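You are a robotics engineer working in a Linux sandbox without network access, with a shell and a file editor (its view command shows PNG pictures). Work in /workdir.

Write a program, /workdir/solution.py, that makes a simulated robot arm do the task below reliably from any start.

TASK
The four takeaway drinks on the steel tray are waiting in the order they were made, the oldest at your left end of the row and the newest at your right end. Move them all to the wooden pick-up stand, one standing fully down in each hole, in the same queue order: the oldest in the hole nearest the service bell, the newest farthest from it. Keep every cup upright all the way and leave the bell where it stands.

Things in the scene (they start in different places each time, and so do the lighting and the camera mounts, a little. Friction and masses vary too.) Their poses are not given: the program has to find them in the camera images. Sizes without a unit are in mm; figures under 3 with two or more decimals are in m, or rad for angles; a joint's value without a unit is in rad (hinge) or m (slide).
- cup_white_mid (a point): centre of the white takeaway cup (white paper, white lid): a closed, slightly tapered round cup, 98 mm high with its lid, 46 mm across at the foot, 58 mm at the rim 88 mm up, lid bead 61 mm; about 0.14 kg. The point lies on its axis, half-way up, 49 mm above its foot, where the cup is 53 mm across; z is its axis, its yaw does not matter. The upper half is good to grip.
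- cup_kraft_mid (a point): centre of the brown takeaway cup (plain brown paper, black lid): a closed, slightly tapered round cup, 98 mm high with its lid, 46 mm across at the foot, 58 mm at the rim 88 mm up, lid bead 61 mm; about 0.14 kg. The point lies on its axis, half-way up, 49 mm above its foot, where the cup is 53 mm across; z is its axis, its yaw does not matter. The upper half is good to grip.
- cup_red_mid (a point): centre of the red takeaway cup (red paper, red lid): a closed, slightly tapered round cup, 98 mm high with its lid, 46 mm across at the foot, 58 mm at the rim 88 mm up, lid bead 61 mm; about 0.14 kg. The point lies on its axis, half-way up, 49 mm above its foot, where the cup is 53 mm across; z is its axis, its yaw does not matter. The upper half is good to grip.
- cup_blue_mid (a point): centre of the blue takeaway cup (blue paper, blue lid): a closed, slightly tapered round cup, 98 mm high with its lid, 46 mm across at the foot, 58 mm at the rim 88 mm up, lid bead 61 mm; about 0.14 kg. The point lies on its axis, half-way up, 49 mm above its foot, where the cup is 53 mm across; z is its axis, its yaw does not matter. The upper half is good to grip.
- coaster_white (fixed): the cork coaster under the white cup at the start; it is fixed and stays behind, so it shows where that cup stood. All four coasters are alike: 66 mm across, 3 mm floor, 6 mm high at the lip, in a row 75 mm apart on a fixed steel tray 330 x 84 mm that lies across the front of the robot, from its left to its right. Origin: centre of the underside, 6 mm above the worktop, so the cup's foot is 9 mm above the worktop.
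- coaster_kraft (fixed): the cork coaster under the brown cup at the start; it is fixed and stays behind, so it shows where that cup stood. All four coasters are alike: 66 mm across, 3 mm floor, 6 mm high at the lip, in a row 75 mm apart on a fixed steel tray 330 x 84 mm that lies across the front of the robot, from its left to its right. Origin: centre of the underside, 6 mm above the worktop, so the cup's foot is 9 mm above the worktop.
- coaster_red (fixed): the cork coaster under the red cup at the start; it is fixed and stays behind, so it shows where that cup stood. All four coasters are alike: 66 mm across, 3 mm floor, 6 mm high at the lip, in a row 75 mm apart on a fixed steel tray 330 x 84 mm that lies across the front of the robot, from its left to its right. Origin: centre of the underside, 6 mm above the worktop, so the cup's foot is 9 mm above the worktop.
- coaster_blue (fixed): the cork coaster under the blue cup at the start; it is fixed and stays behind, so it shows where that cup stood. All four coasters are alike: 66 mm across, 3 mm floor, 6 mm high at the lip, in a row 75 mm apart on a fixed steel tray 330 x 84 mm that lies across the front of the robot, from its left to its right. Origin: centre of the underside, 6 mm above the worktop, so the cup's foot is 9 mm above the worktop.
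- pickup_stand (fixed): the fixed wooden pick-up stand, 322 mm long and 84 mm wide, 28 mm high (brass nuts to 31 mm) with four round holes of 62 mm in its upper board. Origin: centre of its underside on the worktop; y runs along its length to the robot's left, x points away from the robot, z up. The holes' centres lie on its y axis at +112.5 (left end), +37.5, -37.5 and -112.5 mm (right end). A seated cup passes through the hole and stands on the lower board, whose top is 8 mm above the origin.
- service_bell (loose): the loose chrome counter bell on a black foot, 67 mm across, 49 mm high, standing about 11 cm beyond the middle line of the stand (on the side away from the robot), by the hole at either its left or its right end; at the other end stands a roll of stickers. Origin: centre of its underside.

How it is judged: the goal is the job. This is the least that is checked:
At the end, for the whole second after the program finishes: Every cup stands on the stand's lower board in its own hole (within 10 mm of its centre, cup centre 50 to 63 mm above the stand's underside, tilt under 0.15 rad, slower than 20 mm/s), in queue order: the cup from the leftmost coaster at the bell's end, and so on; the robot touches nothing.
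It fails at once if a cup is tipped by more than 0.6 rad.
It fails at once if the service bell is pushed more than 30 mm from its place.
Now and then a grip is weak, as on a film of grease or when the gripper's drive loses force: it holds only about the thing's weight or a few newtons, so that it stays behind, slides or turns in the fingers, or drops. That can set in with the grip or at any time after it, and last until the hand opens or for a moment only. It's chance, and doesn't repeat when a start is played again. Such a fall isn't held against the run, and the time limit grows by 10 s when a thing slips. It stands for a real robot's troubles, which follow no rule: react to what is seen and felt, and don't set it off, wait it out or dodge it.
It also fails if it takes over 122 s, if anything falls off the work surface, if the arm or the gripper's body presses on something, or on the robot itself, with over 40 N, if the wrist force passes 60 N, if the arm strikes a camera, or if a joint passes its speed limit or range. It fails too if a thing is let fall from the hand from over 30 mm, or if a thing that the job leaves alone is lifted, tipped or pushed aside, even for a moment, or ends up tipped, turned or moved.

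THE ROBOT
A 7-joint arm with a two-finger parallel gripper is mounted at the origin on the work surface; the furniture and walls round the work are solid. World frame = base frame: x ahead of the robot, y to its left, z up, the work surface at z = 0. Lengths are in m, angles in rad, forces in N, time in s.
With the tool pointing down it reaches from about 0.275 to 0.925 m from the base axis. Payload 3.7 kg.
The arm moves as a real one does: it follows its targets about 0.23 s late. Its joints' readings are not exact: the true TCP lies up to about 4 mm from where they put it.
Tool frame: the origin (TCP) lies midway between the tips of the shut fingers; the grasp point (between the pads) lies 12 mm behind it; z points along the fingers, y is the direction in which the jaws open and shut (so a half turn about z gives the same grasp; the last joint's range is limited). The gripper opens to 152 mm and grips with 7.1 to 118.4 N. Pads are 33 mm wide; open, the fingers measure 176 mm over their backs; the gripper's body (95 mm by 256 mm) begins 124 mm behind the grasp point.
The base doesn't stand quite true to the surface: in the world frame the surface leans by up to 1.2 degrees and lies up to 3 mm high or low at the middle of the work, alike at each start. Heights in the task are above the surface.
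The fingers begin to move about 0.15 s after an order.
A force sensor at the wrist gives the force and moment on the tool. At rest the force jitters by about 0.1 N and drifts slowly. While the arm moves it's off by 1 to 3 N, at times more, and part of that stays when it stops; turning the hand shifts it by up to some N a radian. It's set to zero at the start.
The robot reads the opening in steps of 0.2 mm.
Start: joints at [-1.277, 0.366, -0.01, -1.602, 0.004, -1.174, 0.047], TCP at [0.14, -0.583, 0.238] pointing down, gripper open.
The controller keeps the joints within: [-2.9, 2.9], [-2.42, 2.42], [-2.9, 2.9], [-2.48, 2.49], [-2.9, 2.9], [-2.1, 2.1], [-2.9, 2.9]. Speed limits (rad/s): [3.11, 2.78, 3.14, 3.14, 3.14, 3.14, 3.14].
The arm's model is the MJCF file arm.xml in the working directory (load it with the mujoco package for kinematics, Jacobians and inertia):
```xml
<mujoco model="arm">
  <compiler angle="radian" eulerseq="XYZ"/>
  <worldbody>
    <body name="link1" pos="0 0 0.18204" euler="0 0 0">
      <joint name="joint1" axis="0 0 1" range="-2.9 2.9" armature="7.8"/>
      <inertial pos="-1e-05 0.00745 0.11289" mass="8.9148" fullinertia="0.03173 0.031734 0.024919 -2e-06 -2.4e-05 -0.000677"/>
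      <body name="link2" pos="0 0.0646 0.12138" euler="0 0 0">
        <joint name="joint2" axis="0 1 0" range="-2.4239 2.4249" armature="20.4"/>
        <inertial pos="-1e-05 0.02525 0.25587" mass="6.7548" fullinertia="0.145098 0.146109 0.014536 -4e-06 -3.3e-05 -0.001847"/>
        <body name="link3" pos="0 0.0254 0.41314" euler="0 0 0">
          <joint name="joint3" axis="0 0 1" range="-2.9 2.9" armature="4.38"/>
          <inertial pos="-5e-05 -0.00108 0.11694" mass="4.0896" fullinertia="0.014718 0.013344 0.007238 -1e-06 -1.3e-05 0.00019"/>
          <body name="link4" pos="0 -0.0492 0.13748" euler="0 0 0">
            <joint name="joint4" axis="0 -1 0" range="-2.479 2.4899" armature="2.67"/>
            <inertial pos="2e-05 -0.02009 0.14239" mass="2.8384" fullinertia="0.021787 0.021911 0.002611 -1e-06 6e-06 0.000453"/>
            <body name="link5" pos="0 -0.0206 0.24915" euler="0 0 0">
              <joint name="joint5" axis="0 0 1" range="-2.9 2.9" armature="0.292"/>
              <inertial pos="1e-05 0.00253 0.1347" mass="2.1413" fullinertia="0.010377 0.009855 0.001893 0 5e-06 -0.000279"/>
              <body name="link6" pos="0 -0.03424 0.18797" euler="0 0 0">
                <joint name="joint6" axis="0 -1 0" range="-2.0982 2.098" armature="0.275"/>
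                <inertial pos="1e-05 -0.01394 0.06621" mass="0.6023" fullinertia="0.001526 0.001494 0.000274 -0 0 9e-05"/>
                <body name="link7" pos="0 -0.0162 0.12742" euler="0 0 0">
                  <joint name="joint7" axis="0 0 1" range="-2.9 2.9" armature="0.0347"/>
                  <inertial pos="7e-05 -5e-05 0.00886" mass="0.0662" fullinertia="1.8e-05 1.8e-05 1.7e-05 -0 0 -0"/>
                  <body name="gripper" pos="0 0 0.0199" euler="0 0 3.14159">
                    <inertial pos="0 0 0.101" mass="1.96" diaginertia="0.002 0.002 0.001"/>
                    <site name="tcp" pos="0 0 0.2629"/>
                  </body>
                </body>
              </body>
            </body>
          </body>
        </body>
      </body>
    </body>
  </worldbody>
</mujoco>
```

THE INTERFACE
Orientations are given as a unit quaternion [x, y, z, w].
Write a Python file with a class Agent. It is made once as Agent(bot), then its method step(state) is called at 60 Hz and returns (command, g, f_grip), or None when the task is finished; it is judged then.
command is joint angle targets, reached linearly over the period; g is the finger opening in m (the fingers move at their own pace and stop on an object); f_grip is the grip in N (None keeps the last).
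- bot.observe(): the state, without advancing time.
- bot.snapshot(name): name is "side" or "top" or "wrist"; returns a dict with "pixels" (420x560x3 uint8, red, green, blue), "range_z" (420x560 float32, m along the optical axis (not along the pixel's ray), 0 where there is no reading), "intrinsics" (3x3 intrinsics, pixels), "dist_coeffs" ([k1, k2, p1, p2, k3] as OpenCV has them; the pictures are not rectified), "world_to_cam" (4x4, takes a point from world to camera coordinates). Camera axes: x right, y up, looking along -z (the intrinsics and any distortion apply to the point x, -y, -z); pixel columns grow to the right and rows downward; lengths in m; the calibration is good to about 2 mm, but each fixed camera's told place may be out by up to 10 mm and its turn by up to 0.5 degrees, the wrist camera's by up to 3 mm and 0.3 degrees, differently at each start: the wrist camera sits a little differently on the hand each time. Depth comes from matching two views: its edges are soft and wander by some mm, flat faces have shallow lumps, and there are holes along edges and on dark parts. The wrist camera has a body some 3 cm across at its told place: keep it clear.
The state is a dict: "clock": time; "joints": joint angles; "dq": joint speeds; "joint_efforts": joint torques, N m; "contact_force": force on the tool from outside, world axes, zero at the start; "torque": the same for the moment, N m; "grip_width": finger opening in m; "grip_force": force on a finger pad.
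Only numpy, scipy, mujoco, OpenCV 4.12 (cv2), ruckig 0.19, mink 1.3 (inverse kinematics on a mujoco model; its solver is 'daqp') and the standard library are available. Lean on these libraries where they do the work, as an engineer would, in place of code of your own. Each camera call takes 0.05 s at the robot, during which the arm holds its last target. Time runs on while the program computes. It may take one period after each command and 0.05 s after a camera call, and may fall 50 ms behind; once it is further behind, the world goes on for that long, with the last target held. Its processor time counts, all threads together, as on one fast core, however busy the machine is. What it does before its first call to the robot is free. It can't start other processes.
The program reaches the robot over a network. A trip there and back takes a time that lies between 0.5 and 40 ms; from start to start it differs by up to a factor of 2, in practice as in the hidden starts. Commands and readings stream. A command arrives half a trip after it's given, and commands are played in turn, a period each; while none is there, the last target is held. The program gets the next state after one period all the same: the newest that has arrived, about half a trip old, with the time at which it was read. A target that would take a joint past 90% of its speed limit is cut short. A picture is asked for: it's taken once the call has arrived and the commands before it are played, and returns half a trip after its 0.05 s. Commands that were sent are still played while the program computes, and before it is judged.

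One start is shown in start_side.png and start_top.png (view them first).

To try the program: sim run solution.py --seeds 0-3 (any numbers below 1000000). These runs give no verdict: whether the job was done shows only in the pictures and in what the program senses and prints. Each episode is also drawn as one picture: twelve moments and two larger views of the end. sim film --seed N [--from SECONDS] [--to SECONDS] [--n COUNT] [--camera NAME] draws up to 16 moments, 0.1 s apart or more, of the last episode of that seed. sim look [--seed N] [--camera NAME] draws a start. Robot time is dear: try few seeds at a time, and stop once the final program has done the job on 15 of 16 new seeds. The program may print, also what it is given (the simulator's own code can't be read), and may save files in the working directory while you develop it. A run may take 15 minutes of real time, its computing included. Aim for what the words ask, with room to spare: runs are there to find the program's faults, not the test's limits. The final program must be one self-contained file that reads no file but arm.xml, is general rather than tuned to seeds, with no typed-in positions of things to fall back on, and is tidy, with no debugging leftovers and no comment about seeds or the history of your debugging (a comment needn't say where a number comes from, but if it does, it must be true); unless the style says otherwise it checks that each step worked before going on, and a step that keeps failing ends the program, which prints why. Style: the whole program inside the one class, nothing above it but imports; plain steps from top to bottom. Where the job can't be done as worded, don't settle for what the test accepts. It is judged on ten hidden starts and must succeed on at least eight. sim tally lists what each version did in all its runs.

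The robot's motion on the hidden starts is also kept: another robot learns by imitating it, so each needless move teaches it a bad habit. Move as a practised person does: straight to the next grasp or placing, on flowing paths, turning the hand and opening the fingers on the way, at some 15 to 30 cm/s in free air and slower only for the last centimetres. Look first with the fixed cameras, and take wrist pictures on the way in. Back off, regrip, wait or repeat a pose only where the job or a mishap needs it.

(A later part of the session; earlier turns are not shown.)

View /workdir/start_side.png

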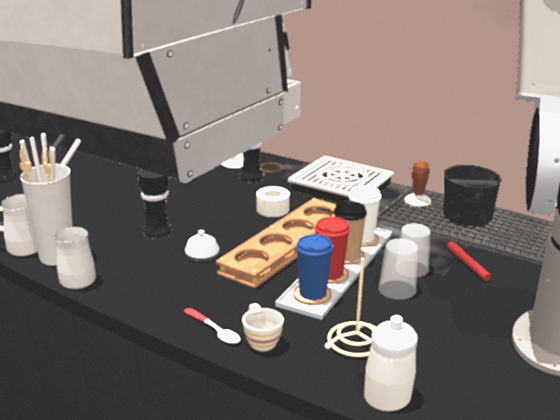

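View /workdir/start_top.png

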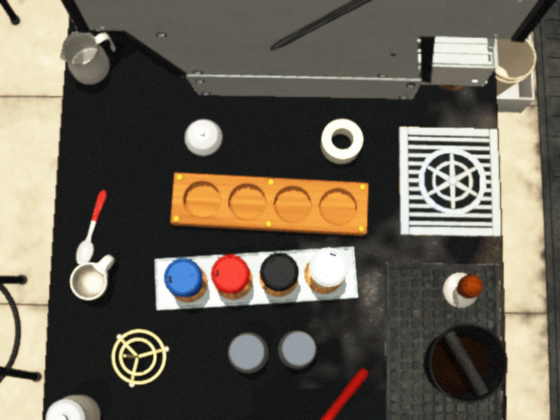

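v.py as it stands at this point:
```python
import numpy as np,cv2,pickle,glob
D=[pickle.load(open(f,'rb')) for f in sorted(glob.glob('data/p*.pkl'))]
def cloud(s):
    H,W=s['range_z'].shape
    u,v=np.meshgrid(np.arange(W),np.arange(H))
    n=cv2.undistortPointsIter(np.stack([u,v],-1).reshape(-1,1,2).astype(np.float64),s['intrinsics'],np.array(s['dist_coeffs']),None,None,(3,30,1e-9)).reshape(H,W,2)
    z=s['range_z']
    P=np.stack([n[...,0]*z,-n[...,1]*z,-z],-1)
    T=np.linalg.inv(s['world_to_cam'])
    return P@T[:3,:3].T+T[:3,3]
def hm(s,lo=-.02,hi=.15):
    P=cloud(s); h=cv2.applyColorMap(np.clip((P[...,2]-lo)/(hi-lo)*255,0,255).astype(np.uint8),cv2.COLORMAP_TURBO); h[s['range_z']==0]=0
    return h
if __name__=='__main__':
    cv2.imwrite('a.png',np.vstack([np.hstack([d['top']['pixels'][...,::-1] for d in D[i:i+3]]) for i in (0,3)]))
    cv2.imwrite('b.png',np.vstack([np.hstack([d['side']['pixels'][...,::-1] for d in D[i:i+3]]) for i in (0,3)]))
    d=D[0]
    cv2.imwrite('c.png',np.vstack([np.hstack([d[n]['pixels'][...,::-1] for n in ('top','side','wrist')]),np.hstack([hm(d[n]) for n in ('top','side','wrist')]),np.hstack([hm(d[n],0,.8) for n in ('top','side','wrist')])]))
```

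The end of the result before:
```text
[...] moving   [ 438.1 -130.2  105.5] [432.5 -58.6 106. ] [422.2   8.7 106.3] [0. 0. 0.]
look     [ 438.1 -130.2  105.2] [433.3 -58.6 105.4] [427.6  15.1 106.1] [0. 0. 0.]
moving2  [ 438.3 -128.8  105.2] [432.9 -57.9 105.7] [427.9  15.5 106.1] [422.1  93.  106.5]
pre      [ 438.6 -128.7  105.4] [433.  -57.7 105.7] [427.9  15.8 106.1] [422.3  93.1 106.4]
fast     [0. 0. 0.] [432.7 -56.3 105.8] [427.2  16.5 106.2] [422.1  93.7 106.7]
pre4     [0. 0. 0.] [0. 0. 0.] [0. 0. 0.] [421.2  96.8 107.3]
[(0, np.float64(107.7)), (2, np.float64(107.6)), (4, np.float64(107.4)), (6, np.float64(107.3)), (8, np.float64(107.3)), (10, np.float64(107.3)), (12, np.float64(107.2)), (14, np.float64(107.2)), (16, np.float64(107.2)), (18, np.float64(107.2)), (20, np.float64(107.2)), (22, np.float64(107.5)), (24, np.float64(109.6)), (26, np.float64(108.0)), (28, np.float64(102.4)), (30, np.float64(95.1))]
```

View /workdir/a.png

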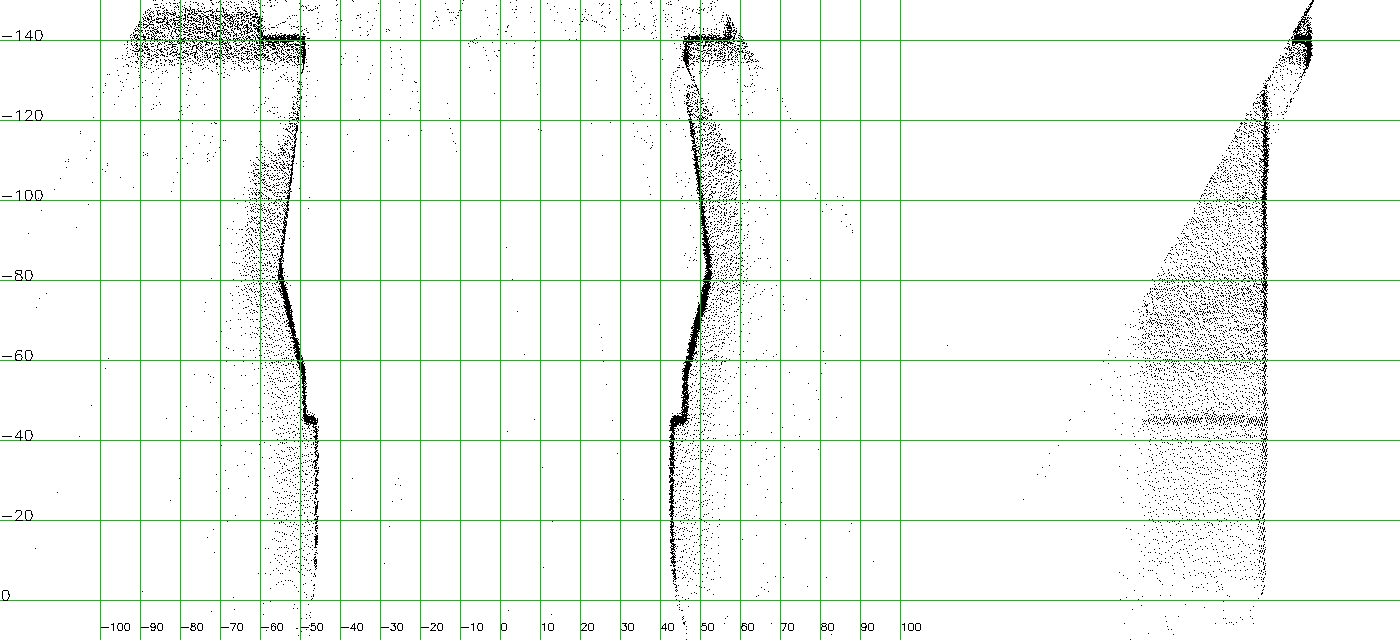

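```bash
cd /workdir; cat > v5.py <<'E'
from v import *
import time
from scipy.optimize import least_squares
np.set_printoptions(precision=1,suppress=True,linewidth=200)
HY=np.array([.1125,.0375,-.0375,-.1125])
def loc(Q,x):
    c,s=np.cos(x[2]),np.sin(x[2]);return (Q[:,:2]-x[:2])@np.array([[c,-s],[s,c]])
def sd(Q,x):
    L=loc(Q,x);return np.maximum(np.max(np.abs(L)-[.042,.161],axis=1),.031-np.hypot(L[:,:1],L[:,1:]-HY).min(1))
for f in sorted(glob.glob('rec/s*')):
  log,pics=pickle.load(open(f,'rb'))
  W=[p for p in pics if p[1]=='wrist']
  g=log[-1][1]; g0=[l for l in log if abs(l[1][2]-.18)<1e-6][-1][1]
  s=pics[0][2];P=cloud(s);hsv=cv2.cvtColor(s['pixels'],cv2.COLOR_RGB2HSV)
  m=((hsv[...,0]>5)&(hsv[...,0]<30)&(hsv[...,1]>100)&(hsv[...,2]>70)&(s['range_z']>0)).astype(np.uint8)
  n,l,st,_=cv2.connectedComponentsWithStats(m);Q=P[l==1+np.argmax(st[1:,4])]
  c,wh,a=cv2.minAreaRect(Q[:,:2].astype(np.float32));x0=np.r_[c,np.radians((a+45)%90-45)];print(x0*1000,wh)
  for p in W:
    s=p[2];PP=cloud(s);P=PP[s['range_z']>0];out=[]
    for c in np.linspace(g0[:2],g[:2],4):
        for _ in range(3):
            Q=P[(np.hypot(*(P[:,:2]-c).T)<.036)&(P[:,2]>.085)&(P[:,2]<.125)]
            if len(Q)<500:break
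            top=np.median(Q[np.hypot(*(Q[:,:2]-c).T)<.02,2]);c=Q[Q[:,2]>top-.006,:2].mean(0)
        else:
            E=Q[abs(Q[:,2]-top+.004)<.002,:2]
            r=least_squares(lambda x:np.hypot(*(E-x[:2]).T)-x[2],np.r_[c,.028],loss='cauchy',f_scale=.001)
            out.append(np.r_[r.x,top]*1000);continue
        out.append(np.zeros(4))
    print(p[0].ljust(8),*out)
    x=x0.copy();d=sd(P,x);T=P[(d<-.003)&(abs(P[:,2]-.028)<.015)];top=np.median(T[:,2]);T=T[abs(T[:,2]-top)<.005]
    pl=np.linalg.lstsq(np.c_[T[:,:2]-x[:2],np.ones(len(T))],T[:,2],rcond=None)[0]
    h=P[:,2]-(P[:,:2]-x[:2])@pl[:2]-pl[2];cam=np.linalg.inv(s['world_to_cam'])[:3,3]
    res=[]
    for lo,hi,k in((.002,.006,0),(.002,.006,.5),(.007,.013,1)):
        b=(h<-lo)&(h>-hi)&(d<.025);E=P[b];E=E+k*(cam-E)*(-h[b]/(cam[2]-E[:,2]))[:,None]
        r=least_squares(lambda x:sd(E,x)-x[3],np.r_[x,0],loss='soft_l1',f_scale=.001);res.append(r.x*1000)
    print('      stand',*res,pl*1000,len(E))
    hsv=cv2.cvtColor(s['pixels'],cv2.COLOR_RGB2HSV);m=((hsv[...,0]>21)&(hsv[...,0]<35)&(hsv[...,1]>110)&(hsv[...,2]>180)&(abs(PP[...,2]-top)<.012)).astype(np.uint8)
    n,l,st,_=cv2.connectedComponentsWithStats(m);N=[]
    for i in range(1,n):
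        if st[i,4]>25:
            q=PP[l==i];q=cam+(q-cam)*((cam[2]-((q[:,:2]-x[:2])@pl[:2]+pl[2]+.0025))/(cam[2]-q[:,2]))[:,None];N.append(loc(q,res[1]/1000).mean(0)*1000)
    print('      nuts',*N)
E
python v5.py 2>&1 | grep -v -i warn
```

```text
[568.8  -3.   47.9] (0.09550992399454117, 0.332392156124115)
moving   [ 426.2 -169.8   28.7  105. ] [431.  -96.3  29.  105.8] [438.7 -23.2  29.1 105.5] [0. 0. 0. 0.]
      stand [562.6  -8.2  54.6  -0.1] [561.9  -9.   52.5  -0.1] [561.5 -10.   48.3   1.1] [ 1.5  2.1 29.9] 316
      nuts [  35.8 -151.9] [ -34.6 -151.9]
look     [ 426.1 -169.5   28.5  104.6] [431.7 -95.7  29.4 105. ] [438.6 -22.2  28.8 105.6] [0. 0. 0. 0.]
      stand [563.3  -7.6  53.7  -0.1] [562.6  -8.5  53.4  -0.1] [561.8  -9.7  52.8   1. ] [-1.6  4.1 29.7] 560
      nuts [-35.    0.3] [  34.8 -151.9] [ -35.  -151.8]
moving2  [ 426.3 -168.9   28.4  104.6] [431.9 -95.7  28.6 104.9] [439.2 -22.1  28.7 105.4] [445.3  51.2  27.6 106. ]
      stand [563.7  -7.5  54.4  -0. ] [563.   -8.5  54.4  -0. ] [562.2  -9.4  54.2   1. ] [-4.2  3.8 29.6] 847
      nuts [35.3  0.4] [-34.8   0.3] [ -35.  -151.5]
pre      [ 426.9 -169.2   28.5  104.6] [432.1 -95.5  28.6 105. ] [439.  -21.3  29.2 105.3] [445.6  52.2  28.8 105.9]
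      stand [564.   -7.3  52.8   0.2] [563.3  -8.3  52.4   0.2] [562.5  -9.5  50.4   1.2] [-0.9  3.5 29.6] 811
      nuts [ 35.1 152.4] [-34.9 152.6] [34.9  0.4] [-34.9   0.1] [  35.1 -151.6]
fast     [ 431.8 -133.7   14.9  105.4] [432.  -95.   28.5 105.2] [439.  -21.6  28.7 105.5] [445.3  53.2  29.3 106. ]
      stand [563.9  -7.2  53.2   0.1] [563.2  -8.2  53.2   0.1] [562.3  -9.4  52.4   1. ] [-1.5  3.8 30. ] 700
      nuts [-34.9 152.6] [ 35.5 152.5] [35.1  0.6] [-34.8   0.4]
pre4     [0. 0. 0. 0.] [0. 0. 0. 0.] [0. 0. 0. 0.] [445.6  53.5  28.7 106.6]
      stand [564.   -6.5  52.4   0.2] [563.4  -7.1  53.3   0.1] [562.7  -8.   55.3   1. ] [ 2.8 12.8 29.9] 335
      nuts [ 34.9 152.1] [-35.  152.1]
[565.1  29.6  54.4] (0.09423710405826569, 0.3331429660320282)
moving   [ 439.3 -127.4   28.9  105.5] [433.9 -55.3  28.7 106. ] [428.3  17.8  28.4 106.3] [0. 0. 0. 0.]
      stand [569.1  11.8  50.6   0.2] [568.3  11.1  49.9   0.1] [567.3  10.2  50.    1.1] [-1.6  3.7 30.6] 348
      nuts
look     [ 438.4 -127.8   28.4  105.2] [433.9 -55.3  29.1 105.5] [428.   19.3  28.9 106.1] [0. 0. 0. 0.]
      stand [568.8  11.   49.   -0.1] [568.2  10.1  48.6  -0.1] [567.3   9.1  47.7   1. ] [ 0.5  4.8 30.6] 668
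      nuts [-34.7   0.3] [  35.4 -151.8] [ -34.7 -151.4]
moving2  [ 438.7 -127.4   28.4  105.2] [433.3 -55.6  28.5 105.7] [428.2  18.5  28.4 106.1] [422.4  96.4  28.3 106.5]
      stand [568.8  11.2  48.7   0.1] [568.1  10.2  48.9   0. ] [567.4   9.   49.2   1. ] [ 3.2  3.4 30.6] 817
      nuts [ 35.5 152.1] [-34.7 152. ] [35.2  0. ] [-34.6   0.3] [ -34.6 -151.9]
pre      [ 438.9 -127.7   28.4  105.4] [433.4 -55.6  28.5 105.7] [428.1  18.6  28.5 106.1] [422.6  97.1  29.  106.4]
      stand [568.9  10.8  47.6   0.2] [568.2   9.9  47.5   0.2] [567.3   9.   45.9   1.1] [ 1.9  3.3 30.8] 824
      nuts [ 34.8 152.7] [-35.2 152.4] [35.5  0.5] [-34.7   0.3]
fast     [0. 0. 0. 0.] [433.5 -55.3  28.5 105.8] [427.4  18.8  28.5 106.2] [422.2  97.   28.6 106.7]
      stand [569.   10.9  51.4   0.1] [568.1  10.1  50.2   0.1] [567.    9.1  47.7   1.1] [ 1.2  3.6 31.1] 682
      nuts [ 35.3 152.8] [-34.7 152.4] [34.9  0.5] [-35.    0.3]
pre4     [0. 0. 0. 0.] [0. 0. 0. 0.] [0. 0. 0. 0.] [421.6  97.9  28.5 107.3]
      stand [569.4  11.4  56.8  -0. ] [568.2  11.   54.4  -0. ] [565.6  10.3  42.    1. ] [ 3.9 14.9 30.9] 246
      nuts
```

```bash
cd /workdir; cat > solution.py <<'E'
import itertools

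import cv2
import mink
import mujoco
import numpy as np
import ruckig
from scipy.optimize import least_squares
from scipy.spatial import cKDTree
from scipy.spatial.transform import Rotation


class Agent:
    """Moves four cups from the tray to the pick-up stand, the oldest nearest the bell.

    The gripper's body is too wide to stand upright between the stand and the furniture
    behind it, so the hand leans about its jaw axis (the pads stay vertical) and turns
    its body away. It leans to the right, so the holes are filled from the left.

    A hand pose is [x, y, z, heading, lean] of the grasp point; a cup's place is the
    centre of its foot. The steps are generators that yield once per control period.
    """

    DT = 1 / 60
    TRIES = 4
    UP = np.array([0.0, 0.0, 1.0])

    # Cup and stand (m)
    CUP_HEIGHT = 0.098
    LID_FACE = 0.095            # flat middle of the lid above the foot
    LID_SKIRT = 0.0286          # the lid's radius 4 mm below its flat middle
    PITCH = 0.075
    HOLE_Y = np.array([0.1125, 0.0375, -0.0375, -0.1125])
    HOLE_RADIUS = 0.031
    HOLE_DEPTH = 0.020
    STAND_HALF = np.array([0.042, 0.161])
    STAND_HEIGHT = 0.028

    # Hand (m, N)
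    GRASP_BACK = 0.012          # grasp point behind the TCP
    GRASP_HEIGHT = 0.050        # above the foot: the pads end just under the lid's bead
    HOVER = 0.095               # rise from a grasp that takes the fingers well over the lids
    OPEN = 0.080
    GRIP = 15.0
    FIRM_GRIP = 30.0
    TOUCH = 6.0
    ROOM = 0.015                # clearance that counts as ample

    # Motion (m, s)
    FAST = 0.25
    NEAR = 0.16
    SLOW = 0.05
    ACCEL = 0.8
    JERK = 5.0
    TURN_RADIUS = 0.17          # weighs a turn against a shift

    class Failure(Exception):
        """A step that cannot be completed."""

    def __init__(self, bot):
        self.bot = bot
        model = mujoco.MjModel.from_xml_path("arm.xml")
        self.commanded_arm = mink.Configuration(model)
        self.measured_arm = mink.Configuration(model)
        self.tool_task = mink.FrameTask("tcp", "site", position_cost=1.0, orientation_cost=0.5)
        self.elbow_task = mink.PostureTask(model, cost=[0, 0, 0.02, 0, 0, 0, 0])
        self.elbow_task.set_target(np.zeros(model.nq))
        self.joint_limits = [mink.ConfigurationLimit(model)]
        self.rays = {}
        self.strokes = []
        self.force = np.zeros(3)
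        self.grip = self.GRIP
        self.steps = self.do_job()

    def step(self, state):
        self.sense(state)
        try:
            next(self.steps)
        except StopIteration:
            print("Done: all four cups stand in their holes in queue order.")
            return None
        except self.Failure as reason:
            print(f"Stopped: {reason}.")
            return None
        return self.next_joint_target(), self.opening, self.grip

    # ------------------------------------------------------------------ the job

    def do_job(self):
        self.commanded_arm.update(self.state["joints"])
        self.goal = self.pose.copy()
        self.opening = self.state["grip_width"]
        self.camera_mount = self.bot.snapshot("wrist")["world_to_cam"] @ self.tool_frame(self.pose)

        bell_on_left = self.survey()
        queue = [0, 1, 2, 3] if bell_on_left else [3, 2, 1, 0]
        yield from self.come_in(queue[0])
        for hole, cup in enumerate(queue):
            yield from self.transfer(cup, hole)
        yield from self.settle()

    def come_in(self, first_cup):
        """Swing in towards the row's right end and measure cups and stand on the way."""
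        lean, heading, _ = self.choose_stance(first_cup, 0)
        self.opening = self.OPEN
        self.stroke(np.r_[self.goal[:3], heading, lean], self.FAST)
        above = self.cups[-1] + (self.GRASP_HEIGHT + self.HOVER + 0.02) * self.UP
        self.stroke(np.r_[above, heading, lean], self.FAST)
        yield from self.until(lambda: self.time_left() < 0.5)
        for _ in range(self.TRIES):
            points, tool = self.wrist_view()
            yield
            lid = self.fit_lid(points, self.cups[-1] + self.LID_FACE * self.UP)
            if lid is not None:
                shift = lid[0] - self.LID_FACE * self.UP - self.cups[-1]
                self.cups += shift
                self.holes += shift
                self.clutter_shift += shift
                yield
                if self.fit_stand(points, tool):
                    return
            yield from self.wait(0.3)
        raise self.Failure("the wrist camera does not find the cups and the stand")

    def transfer(self, cup, hole):
        """Bring one cup to its hole, gripping it anew after any mishap."""
        for _ in range(self.TRIES):
            lean, pick_heading, place_heading = self.choose_stance(cup, hole)
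            trouble = yield from self.pick(cup, pick_heading, lean)
            if not trouble:
                trouble = yield from self.place(cup, hole, place_heading)
            yield from self.let_go()
            if not trouble and self.is_seated(cup, hole):
                return
            trouble = trouble or "it is not seated in its hole"
            print(f"Cup {cup + 1} from the left: {trouble}.")
            yield from self.find_again(cup)
            if self.is_seated(cup, hole):
                return
        raise self.Failure(f"cup {cup + 1} from the left was tried {self.TRIES} times; {trouble}")

    def pick(self, cup, heading, lean):
        """Grip the cup and start lifting it. Returns what went wrong, if anything."""
        def grasp(rise=0.0):
            return np.r_[self.cups[cup] + (self.GRASP_HEIGHT + rise) * self.UP, heading, lean]

        self.stroke(grasp(self.HOVER), self.FAST)
        yield from self.until(lambda: self.time_left() < 0.45 and self.distance_to_goal() < 0.08)
        self.stroke(grasp(), self.NEAR)
        yield from self.until(lambda: self.distance_to_goal() < 0.02)
        if not self.locate_cup(cup):
            self.halt()
            return "it is not where it was seen"
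        self.stroke(grasp(), self.SLOW)
        resting_force = self.force.copy()
        while np.linalg.norm(self.pose[:3] - self.goal[:3]) > 0.004 or self.time_left() > 0.1:
            if self.force[2] - resting_force[2] > 1.5 * self.TOUCH or self.time_left() < -1.5:
                self.halt()
                return "the fingers met something on the way down"
            yield

        self.opening, self.grip = 0.0, self.GRIP
        yield from self.until(lambda: self.state["grip_force"] > 0.5 * self.GRIP, timeout=0.7)
        if not self.holding():
            return "the fingers did not close on it"

        self.stroke(grasp(self.lift_needed), self.FAST)
        yield from self.until(lambda: self.pose[2] > grasp(0.015)[2] or not self.holding())
        if not self.look_at_held_cup():
            return "it stayed behind"
        if self.foot_offset(self.pose)[2] < -self.GRASP_HEIGHT - 0.010:
            self.halt()
            yield from self.set_down(self.cups[cup], heading)
            return "it slid in the fingers"

    def place(self, cup, hole, heading):
        """Carry the held cup over and lower it into its hole. Returns what went wrong."""
        seat = self.holes[hole]
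        carry = np.r_[seat[:2], self.cups[cup][2] + self.lift_needed]
        self.foot_goal = self.goal[:3] + self.foot_offset(self.goal)
        kept = yield from self.hold_until(cup, lambda: self.foot()[2] > carry[2] - 0.075)
        if kept:
            self.move_foot(carry, heading, self.FAST)
            kept = yield from self.hold_until(cup, lambda: self.time_left() < 0.3)
        for _ in range(self.TRIES):
            if kept:
                kept = yield from self.set_down(seat, heading, cup)
            if not kept:
                return "it slipped out of the fingers"
            if self.foot()[2] < seat[2] + 0.006:
                self.cups[cup] = seat
                return None
            print(f"Cup {cup + 1} from the left: it met the stand before it was down.")
            self.move_foot(seat + (self.HOLE_DEPTH + 0.03) * self.UP, heading, self.NEAR)
            yield from self.settle()
            self.fit_stand(*self.wrist_view())
            seat = self.holes[hole]
            kept = self.look_at_held_cup()
        raise self.Failure(f"cup {cup + 1} from the left does not go into its hole")

    def set_down(self, spot, heading, cup=None):
        """Lower the held cup, slowly at last, until it stands. False if it is lost."""
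        slow_zone = min(self.HOLE_DEPTH + 0.005, max(self.foot()[2] - spot[2], 0.0))
        self.move_foot(spot + slow_zone * self.UP, heading, self.FAST)
        if not (yield from self.hold_until(cup, lambda: self.time_left() < 0.15)):
            return False
        free_force = self.force[2]

        def touching():
            return self.force[2] - free_force > self.TOUCH

        self.move_foot(spot - 0.001 * self.UP, heading, self.SLOW)
        kept = yield from self.hold_until(
            cup, lambda: touching() or self.foot()[2] < spot[2] + 0.001)
        if touching():
            self.halt()
        return kept

    def hold_until(self, cup, condition):
        """Watch the grip while waiting; make up for a slide. False if the cup is lost."""
        while not condition() and self.time_left() > -1.0:
            slid = abs(self.state["grip_width"] - self.held_width) > 0.0006
            if slid and self.state["clock"] > self.held_seen_at + 0.2:
                self.grip = self.FIRM_GRIP
                if not self.look_at_held_cup():
                    break
                self.move_foot(self.foot_goal, self.goal[3], self.FAST)
            if not self.holding():
                break
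            yield
        else:
            return True
        if cup is not None:
            self.cups[cup][:2] = self.foot()[:2]
        self.halt()
        return False

    def let_go(self):
        """Open the fingers and draw them up off the cup."""
        self.opening = self.OPEN
        yield from self.until(lambda: self.state["grip_width"] > 0.064, timeout=1.5)
        clear = self.holes[:, 2].max() + self.GRASP_HEIGHT + self.HOVER
        self.stroke(np.r_[self.goal[:2], max(clear, self.goal[2]), self.goal[3:]], self.FAST)
        yield from self.until(lambda: self.pose[2] > clear - 0.06)

    def is_seated(self, cup, hole):
        if not self.locate_cup(cup):
            return False
        error = self.cups[cup] - self.holes[hole]
        return np.hypot(*error[:2]) < 0.009 and abs(error[2]) < 0.004 and self.cup_tilt < 0.1

    def find_again(self, cup):
        """Look from above for a cup that got away: a lid that is none of the others'."""
        others = np.delete(self.cups, cup, axis=0)
        for rise in (0.03, 0.10):
            height = self.holes[:, 2].max() + self.GRASP_HEIGHT + self.HOVER + rise
            self.stroke(np.r_[self.goal[:2], height, self.goal[3:]], self.FAST)
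            yield from self.settle()
            picture = self.bot.snapshot("wrist")
            points, seen = self.cloud("wrist", picture)
            above_seat = points[..., 2] - self.holes[:, 2].mean()
            guesses = self.lid_blobs(points, seen & (above_seat > 0.078) & (above_seat < 0.125))
            guesses.sort(key=lambda lid: np.linalg.norm(lid[:2] - self.cups[cup][:2]))
            for guess in guesses:
                if np.linalg.norm(others[:, :2] - guess[:2], axis=1).min() < 0.04:
                    continue
                lid = self.fit_lid(points[seen], guess)
                if lid is not None and np.linalg.norm(guess[:2] - self.cups[cup][:2]) < 0.10:
                    self.cups[cup] = lid[0] - self.LID_FACE * self.UP
                    return
        raise self.Failure(f"cup {cup + 1} from the left is no longer to be seen standing upright")

    # ------------------------------------------------------------------ planning

    def choose_stance(self, cup, hole):
        """Lean, and headings at the cup and at the hole: ample room with little turning."""
        start, end = self.cups[cup], self.holes[hole]
        others = np.delete(self.cups, cup, axis=0)
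        headings = np.radians(np.arange(45, 101, 5))
        turns = np.abs(headings[:, None] - headings)
        best = None
        for lean in np.radians([30, 25, 20]):
            at_cup = self.clearance(start, headings, lean, others)[:, None]
            at_hole = self.clearance(end, headings, lean, others)
            room = np.minimum(at_cup, at_hole)
            score = room + 0.5 * (at_cup + at_hole) - 0.002 * turns + 0.01 * lean
            i, j = np.unravel_index(score.argmax(), score.shape)
            if best is None or score[i, j] > best[0]:
                best = score[i, j], room[i, j], (lean, headings[i], headings[j])
        if best[1] < 0.002:
            raise self.Failure(f"the hand has no room to move cup {cup + 1} from the left")

        # The fingers always go over the other cups; the cup does so only if one is in its way.
        way = np.linspace(start[:2], end[:2], 30)
        in_the_way = cKDTree(others[:, :2]).query(way)[0].min() < 0.068
        self.lift_needed = self.CUP_HEIGHT + 0.03 if in_the_way else 0.08
        return best[2]

    def clearance(self, foot, headings, lean, cups):
        """For each heading, the open hand's least distance from things on its way down."""
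        back = self.OPEN / 2 + 0.012
        finger = [(0.012, back), (-0.01, back), (-0.03, back), (-0.045, back),
                  (-0.057, back + 0.003), (-0.07, back + 0.006), (-0.09, back + 0.004)]
        hand = [(x, side * (y - inset), z) for z, y in finger
                for x, side, inset in itertools.product((-0.0165, 0.0165), (-1, 1), (0, 0.012))]
        hand += itertools.product((-0.0475, 0.0475), (-0.128, 0.128), (-0.124, -0.17, -0.22))
        turned = np.array([hand @ self.rotation(heading, lean).T for heading in headings])
        rises = self.GRASP_HEIGHT + np.array([0.0, 0.03, 0.06, 0.13])
        points = (foot + turned[:, None] + rises[:, None, None] * self.UP).reshape(len(headings), -1, 3)

        room = self.clutter.query(points - self.clutter_shift, distance_upper_bound=0.03)[0] - 0.005
        for other in cups:
            x, y, z = np.moveaxis(points - other, -1, 0)
            beside = np.hypot(x, y) - np.interp(z, [0.0, 0.084, 0.086], [0.023, 0.029, 0.0305])
            room = np.minimum(room, np.maximum(beside, z - self.CUP_HEIGHT))
        return np.minimum(room.min(axis=1), self.ROOM)

    # ------------------------------------------------------------------ seeing

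    def survey(self):
        """Find cups, stand, bell and clutter from above. True if the bell is on the left."""
        for _ in range(self.TRIES):
            picture = self.bot.snapshot("top")
            points, seen = self.cloud("top", picture)
            low = points[::4, ::4][(seen & (np.abs(points[..., 2]) < 0.03))[::4, ::4]]
            worktop = self.fit_plane(low, (0.012, 0.006, 0.004, 0.003))
            height = np.where(seen, points[..., 2] - points[..., :2] @ worktop[:2] - worktop[2], -1.0)
            try:
                self.cups = self.find_row(points, height)
                self.holes = self.find_stand(points, height, picture["pixels"], worktop)
                bell_on_left = self.find_bell(points, height)
            except self.Failure as reason:
                trouble = reason
                continue
            tall = points[::2, ::2][height[::2, ::2] > 0.04]
            self.clutter = cKDTree(tall[cKDTree(self.cups[:, :2]).query(tall[:, :2])[0] > 0.045])
            self.clutter_shift = np.zeros(3)
            return bell_on_left
        raise trouble

    def find_row(self, points, height):
        """The feet of four cups evenly spaced in a row, from left to right."""
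        lids = self.lid_blobs(points, (height > 0.094) & (height < 0.118))
        lids.sort(key=lambda lid: -lid[1])
        for row in map(np.array, itertools.combinations(lids, 4)):
            even = np.linspace(row[0], row[-1], 4)
            length = np.linalg.norm(row[0] - row[-1])
            if abs(length - 3 * self.PITCH) < 0.02 and np.abs(row - even).max() < 0.012:
                return row - self.LID_FACE * self.UP
        raise self.Failure("no row of four cups is to be seen")

    def find_stand(self, points, height, pixels, worktop):
        """The seats in the holes of the wood-coloured board of the right size, left to right."""
        wood = cv2.inRange(cv2.cvtColor(pixels, cv2.COLOR_RGB2HSV), (4, 80, 50), (34, 255, 255))
        for blob in self.blobs(wood > 0, 2000):
            board = points[blob & (np.abs(height - self.STAND_HEIGHT) < 0.008)]
            if len(board) < 1000:
                continue
            centre, size, angle = cv2.minAreaRect(board[:, :2].astype(np.float32))
            if np.abs(np.sort(size) - 2 * self.STAND_HALF).max() < 0.02:
                yaw = np.radians((angle + 45) % 90 - 45)
                return self.seats([*centre, yaw], worktop + [0, 0, self.STAND_HEIGHT])
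        raise self.Failure("the pick-up stand is not to be seen")

    def find_bell(self, points, height):
        """The bell is high in its middle, where the roll of stickers is hollow."""
        raised = (height > 0.015) & (height < 0.065)
        points, height = points[raised], height[raised]
        local = self.stand_coordinates(points, self.stand_pose())
        filled = []
        for end in self.HOLE_Y[[0, -1]]:
            near = (np.abs(local - [0.115, end]) < [0.055, 0.075]).all(axis=1)
            if near.sum() < 200:
                raise self.Failure("the bell and the roll of stickers are not both to be seen")
            radius = np.linalg.norm(local[near] - local[near].mean(axis=0), axis=1)
            filled.append(np.mean((radius < 0.012) & (height[near] > 0.025)))
        if max(filled) < 0.04 or min(filled) > 0.4 * max(filled):
            raise self.Failure("the bell cannot be told from the roll of stickers")
        return filled[0] > filled[1]

    def locate_cup(self, cup):
        """Update a standing cup's place from a wrist picture. False if it is not there."""
        points, _ = self.wrist_view()
        lid = self.fit_lid(points, self.cups[cup] + self.LID_FACE * self.UP)
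        if lid is None:
            return False
        self.cups[cup] = lid[0] - self.LID_FACE * self.UP
        self.cup_tilt = np.arccos(lid[1][2])
        return True

    def look_at_held_cup(self):
        """Measure where the cup's foot is in the hand. False if the hand has no cup."""
        self.held_width, self.held_seen_at = self.state["grip_width"], self.state["clock"]
        points, tool = self.wrist_view()
        sideways = (points - tool[:3, 3]) @ tool[:3, 1]
        between_fingers = points[np.abs(sideways) < self.held_width / 2]
        lid = self.fit_lid(between_fingers, tool[:3, 3] + 0.025 * self.UP, reach=0.04)
        if lid is None or not self.holding():
            return False
        foot = lid[0] - self.LID_FACE * lid[1]
        self.foot_in_hand = (foot - tool[:3, 3]) @ tool[:3, :3]
        return True

    def fit_lid(self, points, guess, reach=0.025):
        """Centre and normal of the lid within `reach` of the guessed height, or None."""
        points = points[np.abs(points[:, 2] - guess[2]) < reach]
        points = points[np.linalg.norm(points[:, :2] - guess[:2], axis=1) < 0.065]
        centre = guess[:2]
        for _ in range(4):
            radius = np.linalg.norm(points[:, :2] - centre, axis=1)
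            core = points[radius < 0.020]
            if len(core) < 150:
                return None
            top = np.abs(points[:, 2] - np.median(core[:, 2])) < 0.007
            centre = points[top & (radius < 0.036), :2].mean(axis=0)
        plane = self.fit_plane(core, (0.006, 0.002))
        below = points[:, :2] @ plane[:2] + plane[2] - points[:, 2]
        skirt = points[(np.abs(below - 0.004) < 0.002) & (radius < 0.036), :2]
        if len(skirt) < 25:
            return None
        fit = least_squares(lambda c: np.linalg.norm(skirt - c, axis=1) - self.LID_SKIRT,
                            centre, loss="cauchy", f_scale=0.001, max_nfev=15)
        normal = np.r_[-plane[:2], 1.0] / np.linalg.norm(np.r_[plane[:2], 1.0])
        if np.median(np.abs(fit.fun)) > 0.002 or normal[2] < np.cos(0.45):
            return None
        return np.r_[fit.x, fit.x @ plane[:2] + plane[2]], normal

    def fit_stand(self, points, tool):
        """Update the holes by fitting the upper board's outline. False if too little shows."""
        pose = self.stand_pose()
        points = points[np.abs(points[:, 2] - self.holes[:, 2].mean() - self.HOLE_DEPTH) < 0.014]
        outside = self.outside_board(points, pose)
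        if np.count_nonzero(outside < -0.003) < 1000:
            return False
        plane = self.fit_plane(points[outside < -0.003], (0.006, 0.003, 0.002))
        below = points[:, :2] @ plane[:2] + plane[2] - points[:, 2]
        on_edge = (np.abs(below - 0.004) < 0.002) & (outside < 0.015)
        if on_edge.sum() < 200:
            return False
        # Edge points lie on the board's sides or are smeared along their rays: split the difference.
        to_camera = (tool @ np.linalg.inv(self.camera_mount))[:3, 3] - points[on_edge]
        edge = points[on_edge] + 0.5 * to_camera * (below[on_edge] / to_camera[:, 2])[:, None]
        fit = least_squares(lambda p: self.outside_board(edge, p), pose,
                            loss="soft_l1", f_scale=0.001, x_scale=[1, 1, 10], max_nfev=15)
        if np.median(np.abs(fit.fun)) > 0.002:
            return False
        self.holes = self.seats(fit.x, plane)
        return True

    def seats(self, pose, top_plane):
        xy = pose[:2] + np.outer(self.HOLE_Y, [-np.sin(pose[2]), np.cos(pose[2])])
        return np.c_[xy, xy @ top_plane[:2] + top_plane[2] - self.HOLE_DEPTH]

    def stand_pose(self):
        along = self.holes[0] - self.holes[-1]
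        return np.r_[self.holes[:, :2].mean(axis=0), np.arctan2(-along[0], along[1])]

    @staticmethod
    def stand_coordinates(points, pose):
        cos, sin = np.cos(pose[2]), np.sin(pose[2])
        return (points[:, :2] - pose[:2]) @ np.array([[cos, -sin], [sin, cos]])

    def outside_board(self, points, pose):
        """Signed distance from the outline of the upper board, holes included."""
        x, y = np.abs(self.stand_coordinates(points, pose)).T
        past_sides = np.maximum(x - self.STAND_HALF[0], y - self.STAND_HALF[1])
        from_hole = np.hypot(x, np.abs(y - self.PITCH) - self.PITCH / 2)
        return np.maximum(past_sides, self.HOLE_RADIUS - from_hole)

    @staticmethod
    def fit_plane(points, tolerances):
        """[a, b, c] of z = a x + b y + c, dropping outliers in ever narrower bands."""
        terms = np.c_[points[:, :2], np.ones(len(points))]
        plane = np.array([0.0, 0.0, np.median(points[:, 2])])
        for tolerance in tolerances:
            kept = np.abs(terms @ plane - points[:, 2]) < tolerance
            plane = np.linalg.lstsq(terms[kept], points[kept, 2], rcond=None)[0]
        return plane

    def lid_blobs(self, points, mask):
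        """Centres of the patches in the mask that are about as large as a lid."""
        lids = []
        for blob in self.blobs(mask, 250):
            patch = points[blob]
            centre, radius = cv2.minEnclosingCircle(patch[:, :2].astype(np.float32))
            if 0.022 < radius < 0.040:
                lids.append(np.r_[centre, np.median(patch[:, 2])])
        return lids

    @staticmethod
    def blobs(mask, least_pixels):
        count, labels, stats, _ = cv2.connectedComponentsWithStats(mask.astype(np.uint8))
        return [labels == i for i in range(1, count) if stats[i, cv2.CC_STAT_AREA] >= least_pixels]

    def wrist_view(self):
        """The points the wrist camera sees, and the grasp frame when it saw them."""
        picture = self.bot.snapshot("wrist")
        points, seen = self.cloud("wrist", picture)
        return points[seen], np.linalg.inv(picture["world_to_cam"]) @ self.camera_mount

    def cloud(self, camera, picture):
        """The world point of every pixel, and which pixels have a reading."""
        depth = picture["range_z"]
        if camera not in self.rays:
            x, y = cv2.initInverseRectificationMap(
                picture["intrinsics"], np.asarray(picture["dist_coeffs"]), None, np.eye(3),
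                depth.shape[::-1], cv2.CV_32FC1)
            self.rays[camera] = np.dstack([x, -y, -np.ones_like(x)])
        to_world = np.linalg.inv(picture["world_to_cam"])[:3]
        return cv2.transform(self.rays[camera] * depth[..., None], to_world), depth > 0

    # ------------------------------------------------------------------ feeling

    def sense(self, state):
        self.state = state
        self.force += 0.4 * (state["contact_force"] - self.force)
        self.measured_arm.update(state["joints"])
        tcp = self.measured_arm.get_transform_frame_to_world("tcp", "site").as_matrix()
        heading, lean = np.arctan2(tcp[0, 1], -tcp[1, 1]), np.arctan2(tcp[2, 0], -tcp[2, 2])
        self.pose = np.r_[tcp[:3, 3] - self.GRASP_BACK * tcp[:3, 2], heading, lean]

    def holding(self):
        return 0.046 < self.state["grip_width"] < 0.066

    def foot_offset(self, pose):
        return self.rotation(*pose[3:]) @ self.foot_in_hand

    def foot(self):
        return self.pose[:3] + self.foot_offset(self.pose)

    def distance_to_goal(self):
        """How far the hand still has to go, seen from above."""
        return np.linalg.norm(self.pose[:2] - self.goal[:2])

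    # ------------------------------------------------------------------ moving

    def move_foot(self, spot, heading, speed):
        """Take the held cup's foot to a spot."""
        self.foot_goal = spot.copy()
        pose = np.r_[spot, heading, self.goal[4]]
        pose[:3] -= self.foot_offset(pose)
        self.stroke(pose, speed)

    def stroke(self, goal, speed):
        """Add a straight move from the last goal to this one; moves that overlap blend."""
        change = goal - self.goal
        length = max(np.linalg.norm(change[:3]), self.TURN_RADIUS * np.abs(change[3:]).max(), 1e-4)
        request = ruckig.InputParameter(1)
        request.target_position = [length]
        request.max_velocity = [speed]
        request.max_acceleration = [self.ACCEL]
        request.max_jerk = [self.JERK]
        profile = ruckig.Trajectory(1)
        ruckig.Ruckig(1).calculate(request, profile)
        self.strokes = [s for s in self.strokes if s["time"] < s["profile"].duration]
        self.strokes.append({"change": change, "length": length, "profile": profile, "time": 0.0})
        self.goal = goal

    def halt(self):
        """Drop the moves under way and stay where the hand is now."""
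        self.goal = self.target()
        self.strokes = []
        self.stroke(self.pose.copy(), self.FAST)

    def time_left(self):
        """Time until the last move ends; negative once it has ended."""
        return max(s["profile"].duration - s["time"] for s in self.strokes)

    def until(self, condition, timeout=8.0):
        deadline = self.state["clock"] + timeout
        while not condition() and self.state["clock"] < deadline:
            yield

    def wait(self, seconds):
        yield from self.until(lambda: False, seconds)

    def settle(self):
        yield from self.until(lambda: self.time_left() < -0.3)

    def target(self):
        pose = self.goal.copy()
        for s in self.strokes:
            done = s["profile"].at_time(min(s["time"], s["profile"].duration))[0][0]
            pose -= s["change"] * (1 - done / s["length"])
        return pose

    def next_joint_target(self):
        for s in self.strokes:
            s["time"] += self.DT
        tcp = self.tool_frame(self.target())
        tcp[:3, 3] += self.GRASP_BACK * tcp[:3, 2]
        self.tool_task.set_target(mink.SE3.from_matrix(tcp))
        for _ in range(2):
            velocity = mink.solve_ik(self.commanded_arm, [self.tool_task, self.elbow_task], self.DT,
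                                     "daqp", damping=1e-5, limits=self.joint_limits)
            self.commanded_arm.integrate_inplace(velocity, self.DT)
        return self.commanded_arm.q.copy()

    def tool_frame(self, pose):
        frame = np.eye(4)
        frame[:3, :3], frame[:3, 3] = self.rotation(*pose[3:]), pose[:3]
        return frame

    @staticmethod
    def rotation(heading, lean):
        """Fingers down, swung by `lean` towards the compass direction `heading`."""
        return Rotation.from_euler("ZY", [heading, -lean]).as_matrix() @ np.diag([1.0, -1.0, -1.0])
E
cat > off.py <<'E'
from v import *
import solution,time
np.set_printoptions(precision=3,suppress=True,linewidth=200)
class B:
    def __init__(s,d):s.d=d
    def snapshot(s,n):return s.d[n]
for d in D:
    a=solution.Agent(B(d));t=time.process_time();b=a.survey();t1=time.process_time()
    print(b,a.stand_pose(),a.cups[[0,3]].ravel(),round(t1-t,3),np.abs(a.cloud('side',d['side'])[0]-cloud(d['side']))[d['side']['range_z']<2].max())
    for h,c in enumerate([0,1,2,3] if b else [3,2,1,0]):
        t=time.process_time();r=a.choose_stance(c,h);t=time.process_time()-t;o=np.delete(a.cups,c,0)
        print('   ',np.degrees(r),a.lift_needed,a.clearance(a.cups[c],[r[1]],r[0],o),a.clearance(a.holes[h],[r[2]],r[0],o),round(t,3));a.cups[c]=a.holes[h]
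E
OMP_NUM_THREADS=1 OPENBLAS_NUM_THREADS=1 python off.py
```

```text
False [ 0.565 -0.002  0.068] [ 0.447  0.058  0.014  0.428 -0.164  0.012] 0.076 7.147865469137038e-05
    [30. 60. 60.] 0.128 [0.015] [0.015] 0.015
    [30. 65. 65.] 0.128 [0.015] [0.015] 0.017
    [30. 65. 65.] 0.08 [0.015] [0.015] 0.016
    [30. 65. 65.] 0.128 [0.015] [0.015] 0.015
False [ 0.576 -0.057 -0.085] [ 0.441  0.061  0.017  0.422 -0.162  0.014] 0.071 7.537308881855331e-05
    [30. 60. 60.] 0.128 [0.015] [0.015] 0.019
    [30. 60. 60.] 0.128 [0.015] [0.015] 0.018
    [30. 65. 65.] 0.128 [0.015] [0.015] 0.017
    [30. 60. 60.] 0.128 [0.015] [0.015] 0.014
False [ 0.578 -0.085 -0.025] [ 0.421  0.049  0.01   0.423 -0.18   0.01 ] 0.076 7.856843566311777e-05
    [30. 65. 60.] 0.128 [0.015] [0.015] 0.018
    [30. 60. 60.] 0.08 [0.015] [0.015] 0.017
    [30. 65. 60.] 0.128 [0.015] [0.015] 0.018
    [30. 60. 60.] 0.128 [0.015] [0.015] 0.014
True [0.562 0.029 0.052] [ 0.415  0.113  0.008  0.431 -0.111  0.005] 0.071 7.200924036443457e-05
    [30. 90. 75.] 0.08 [0.015] [0.015] 0.014
    [30. 90. 65.] 0.08 [0.015] [0.015] 0.013
    [30. 90. 65.] 0.08 [0.015] [0.015] 0.016
    [30. 65. 65.] 0.08 [0.015] [0.015] 0.015
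False [ 0.568 -0.059  0.062] [ 0.442  0.088  0.003  0.432 -0.138  0.001] 0.07 7.431615322661678e-05
    [30. 60. 60.] 0.128 [0.015] [0.015] 0.015
    [30. 65. 65.] 0.08 [0.015] [0.015] 0.016
    [30. 65. 65.] 0.128 [0.015] [0.015] 0.015
    [30. 65. 65.] 0.128 [0.015] [0.015] 0.013
False [ 0.554  0.046 -0.036] [ 0.439  0.078  0.001  0.421 -0.147 -0.   ] 0.071 7.365302618356218e-05
    [30. 60. 60.] 0.128 [0.015] [0.015] 0.015
    [30. 70. 70.] 0.128 [0.015] [0.015] 0.016
    [30. 60. 60.] 0.08 [0.015] [0.015] 0.02
    [30. 60. 60.] 0.128 [0.015] [0.015] 0.015
```

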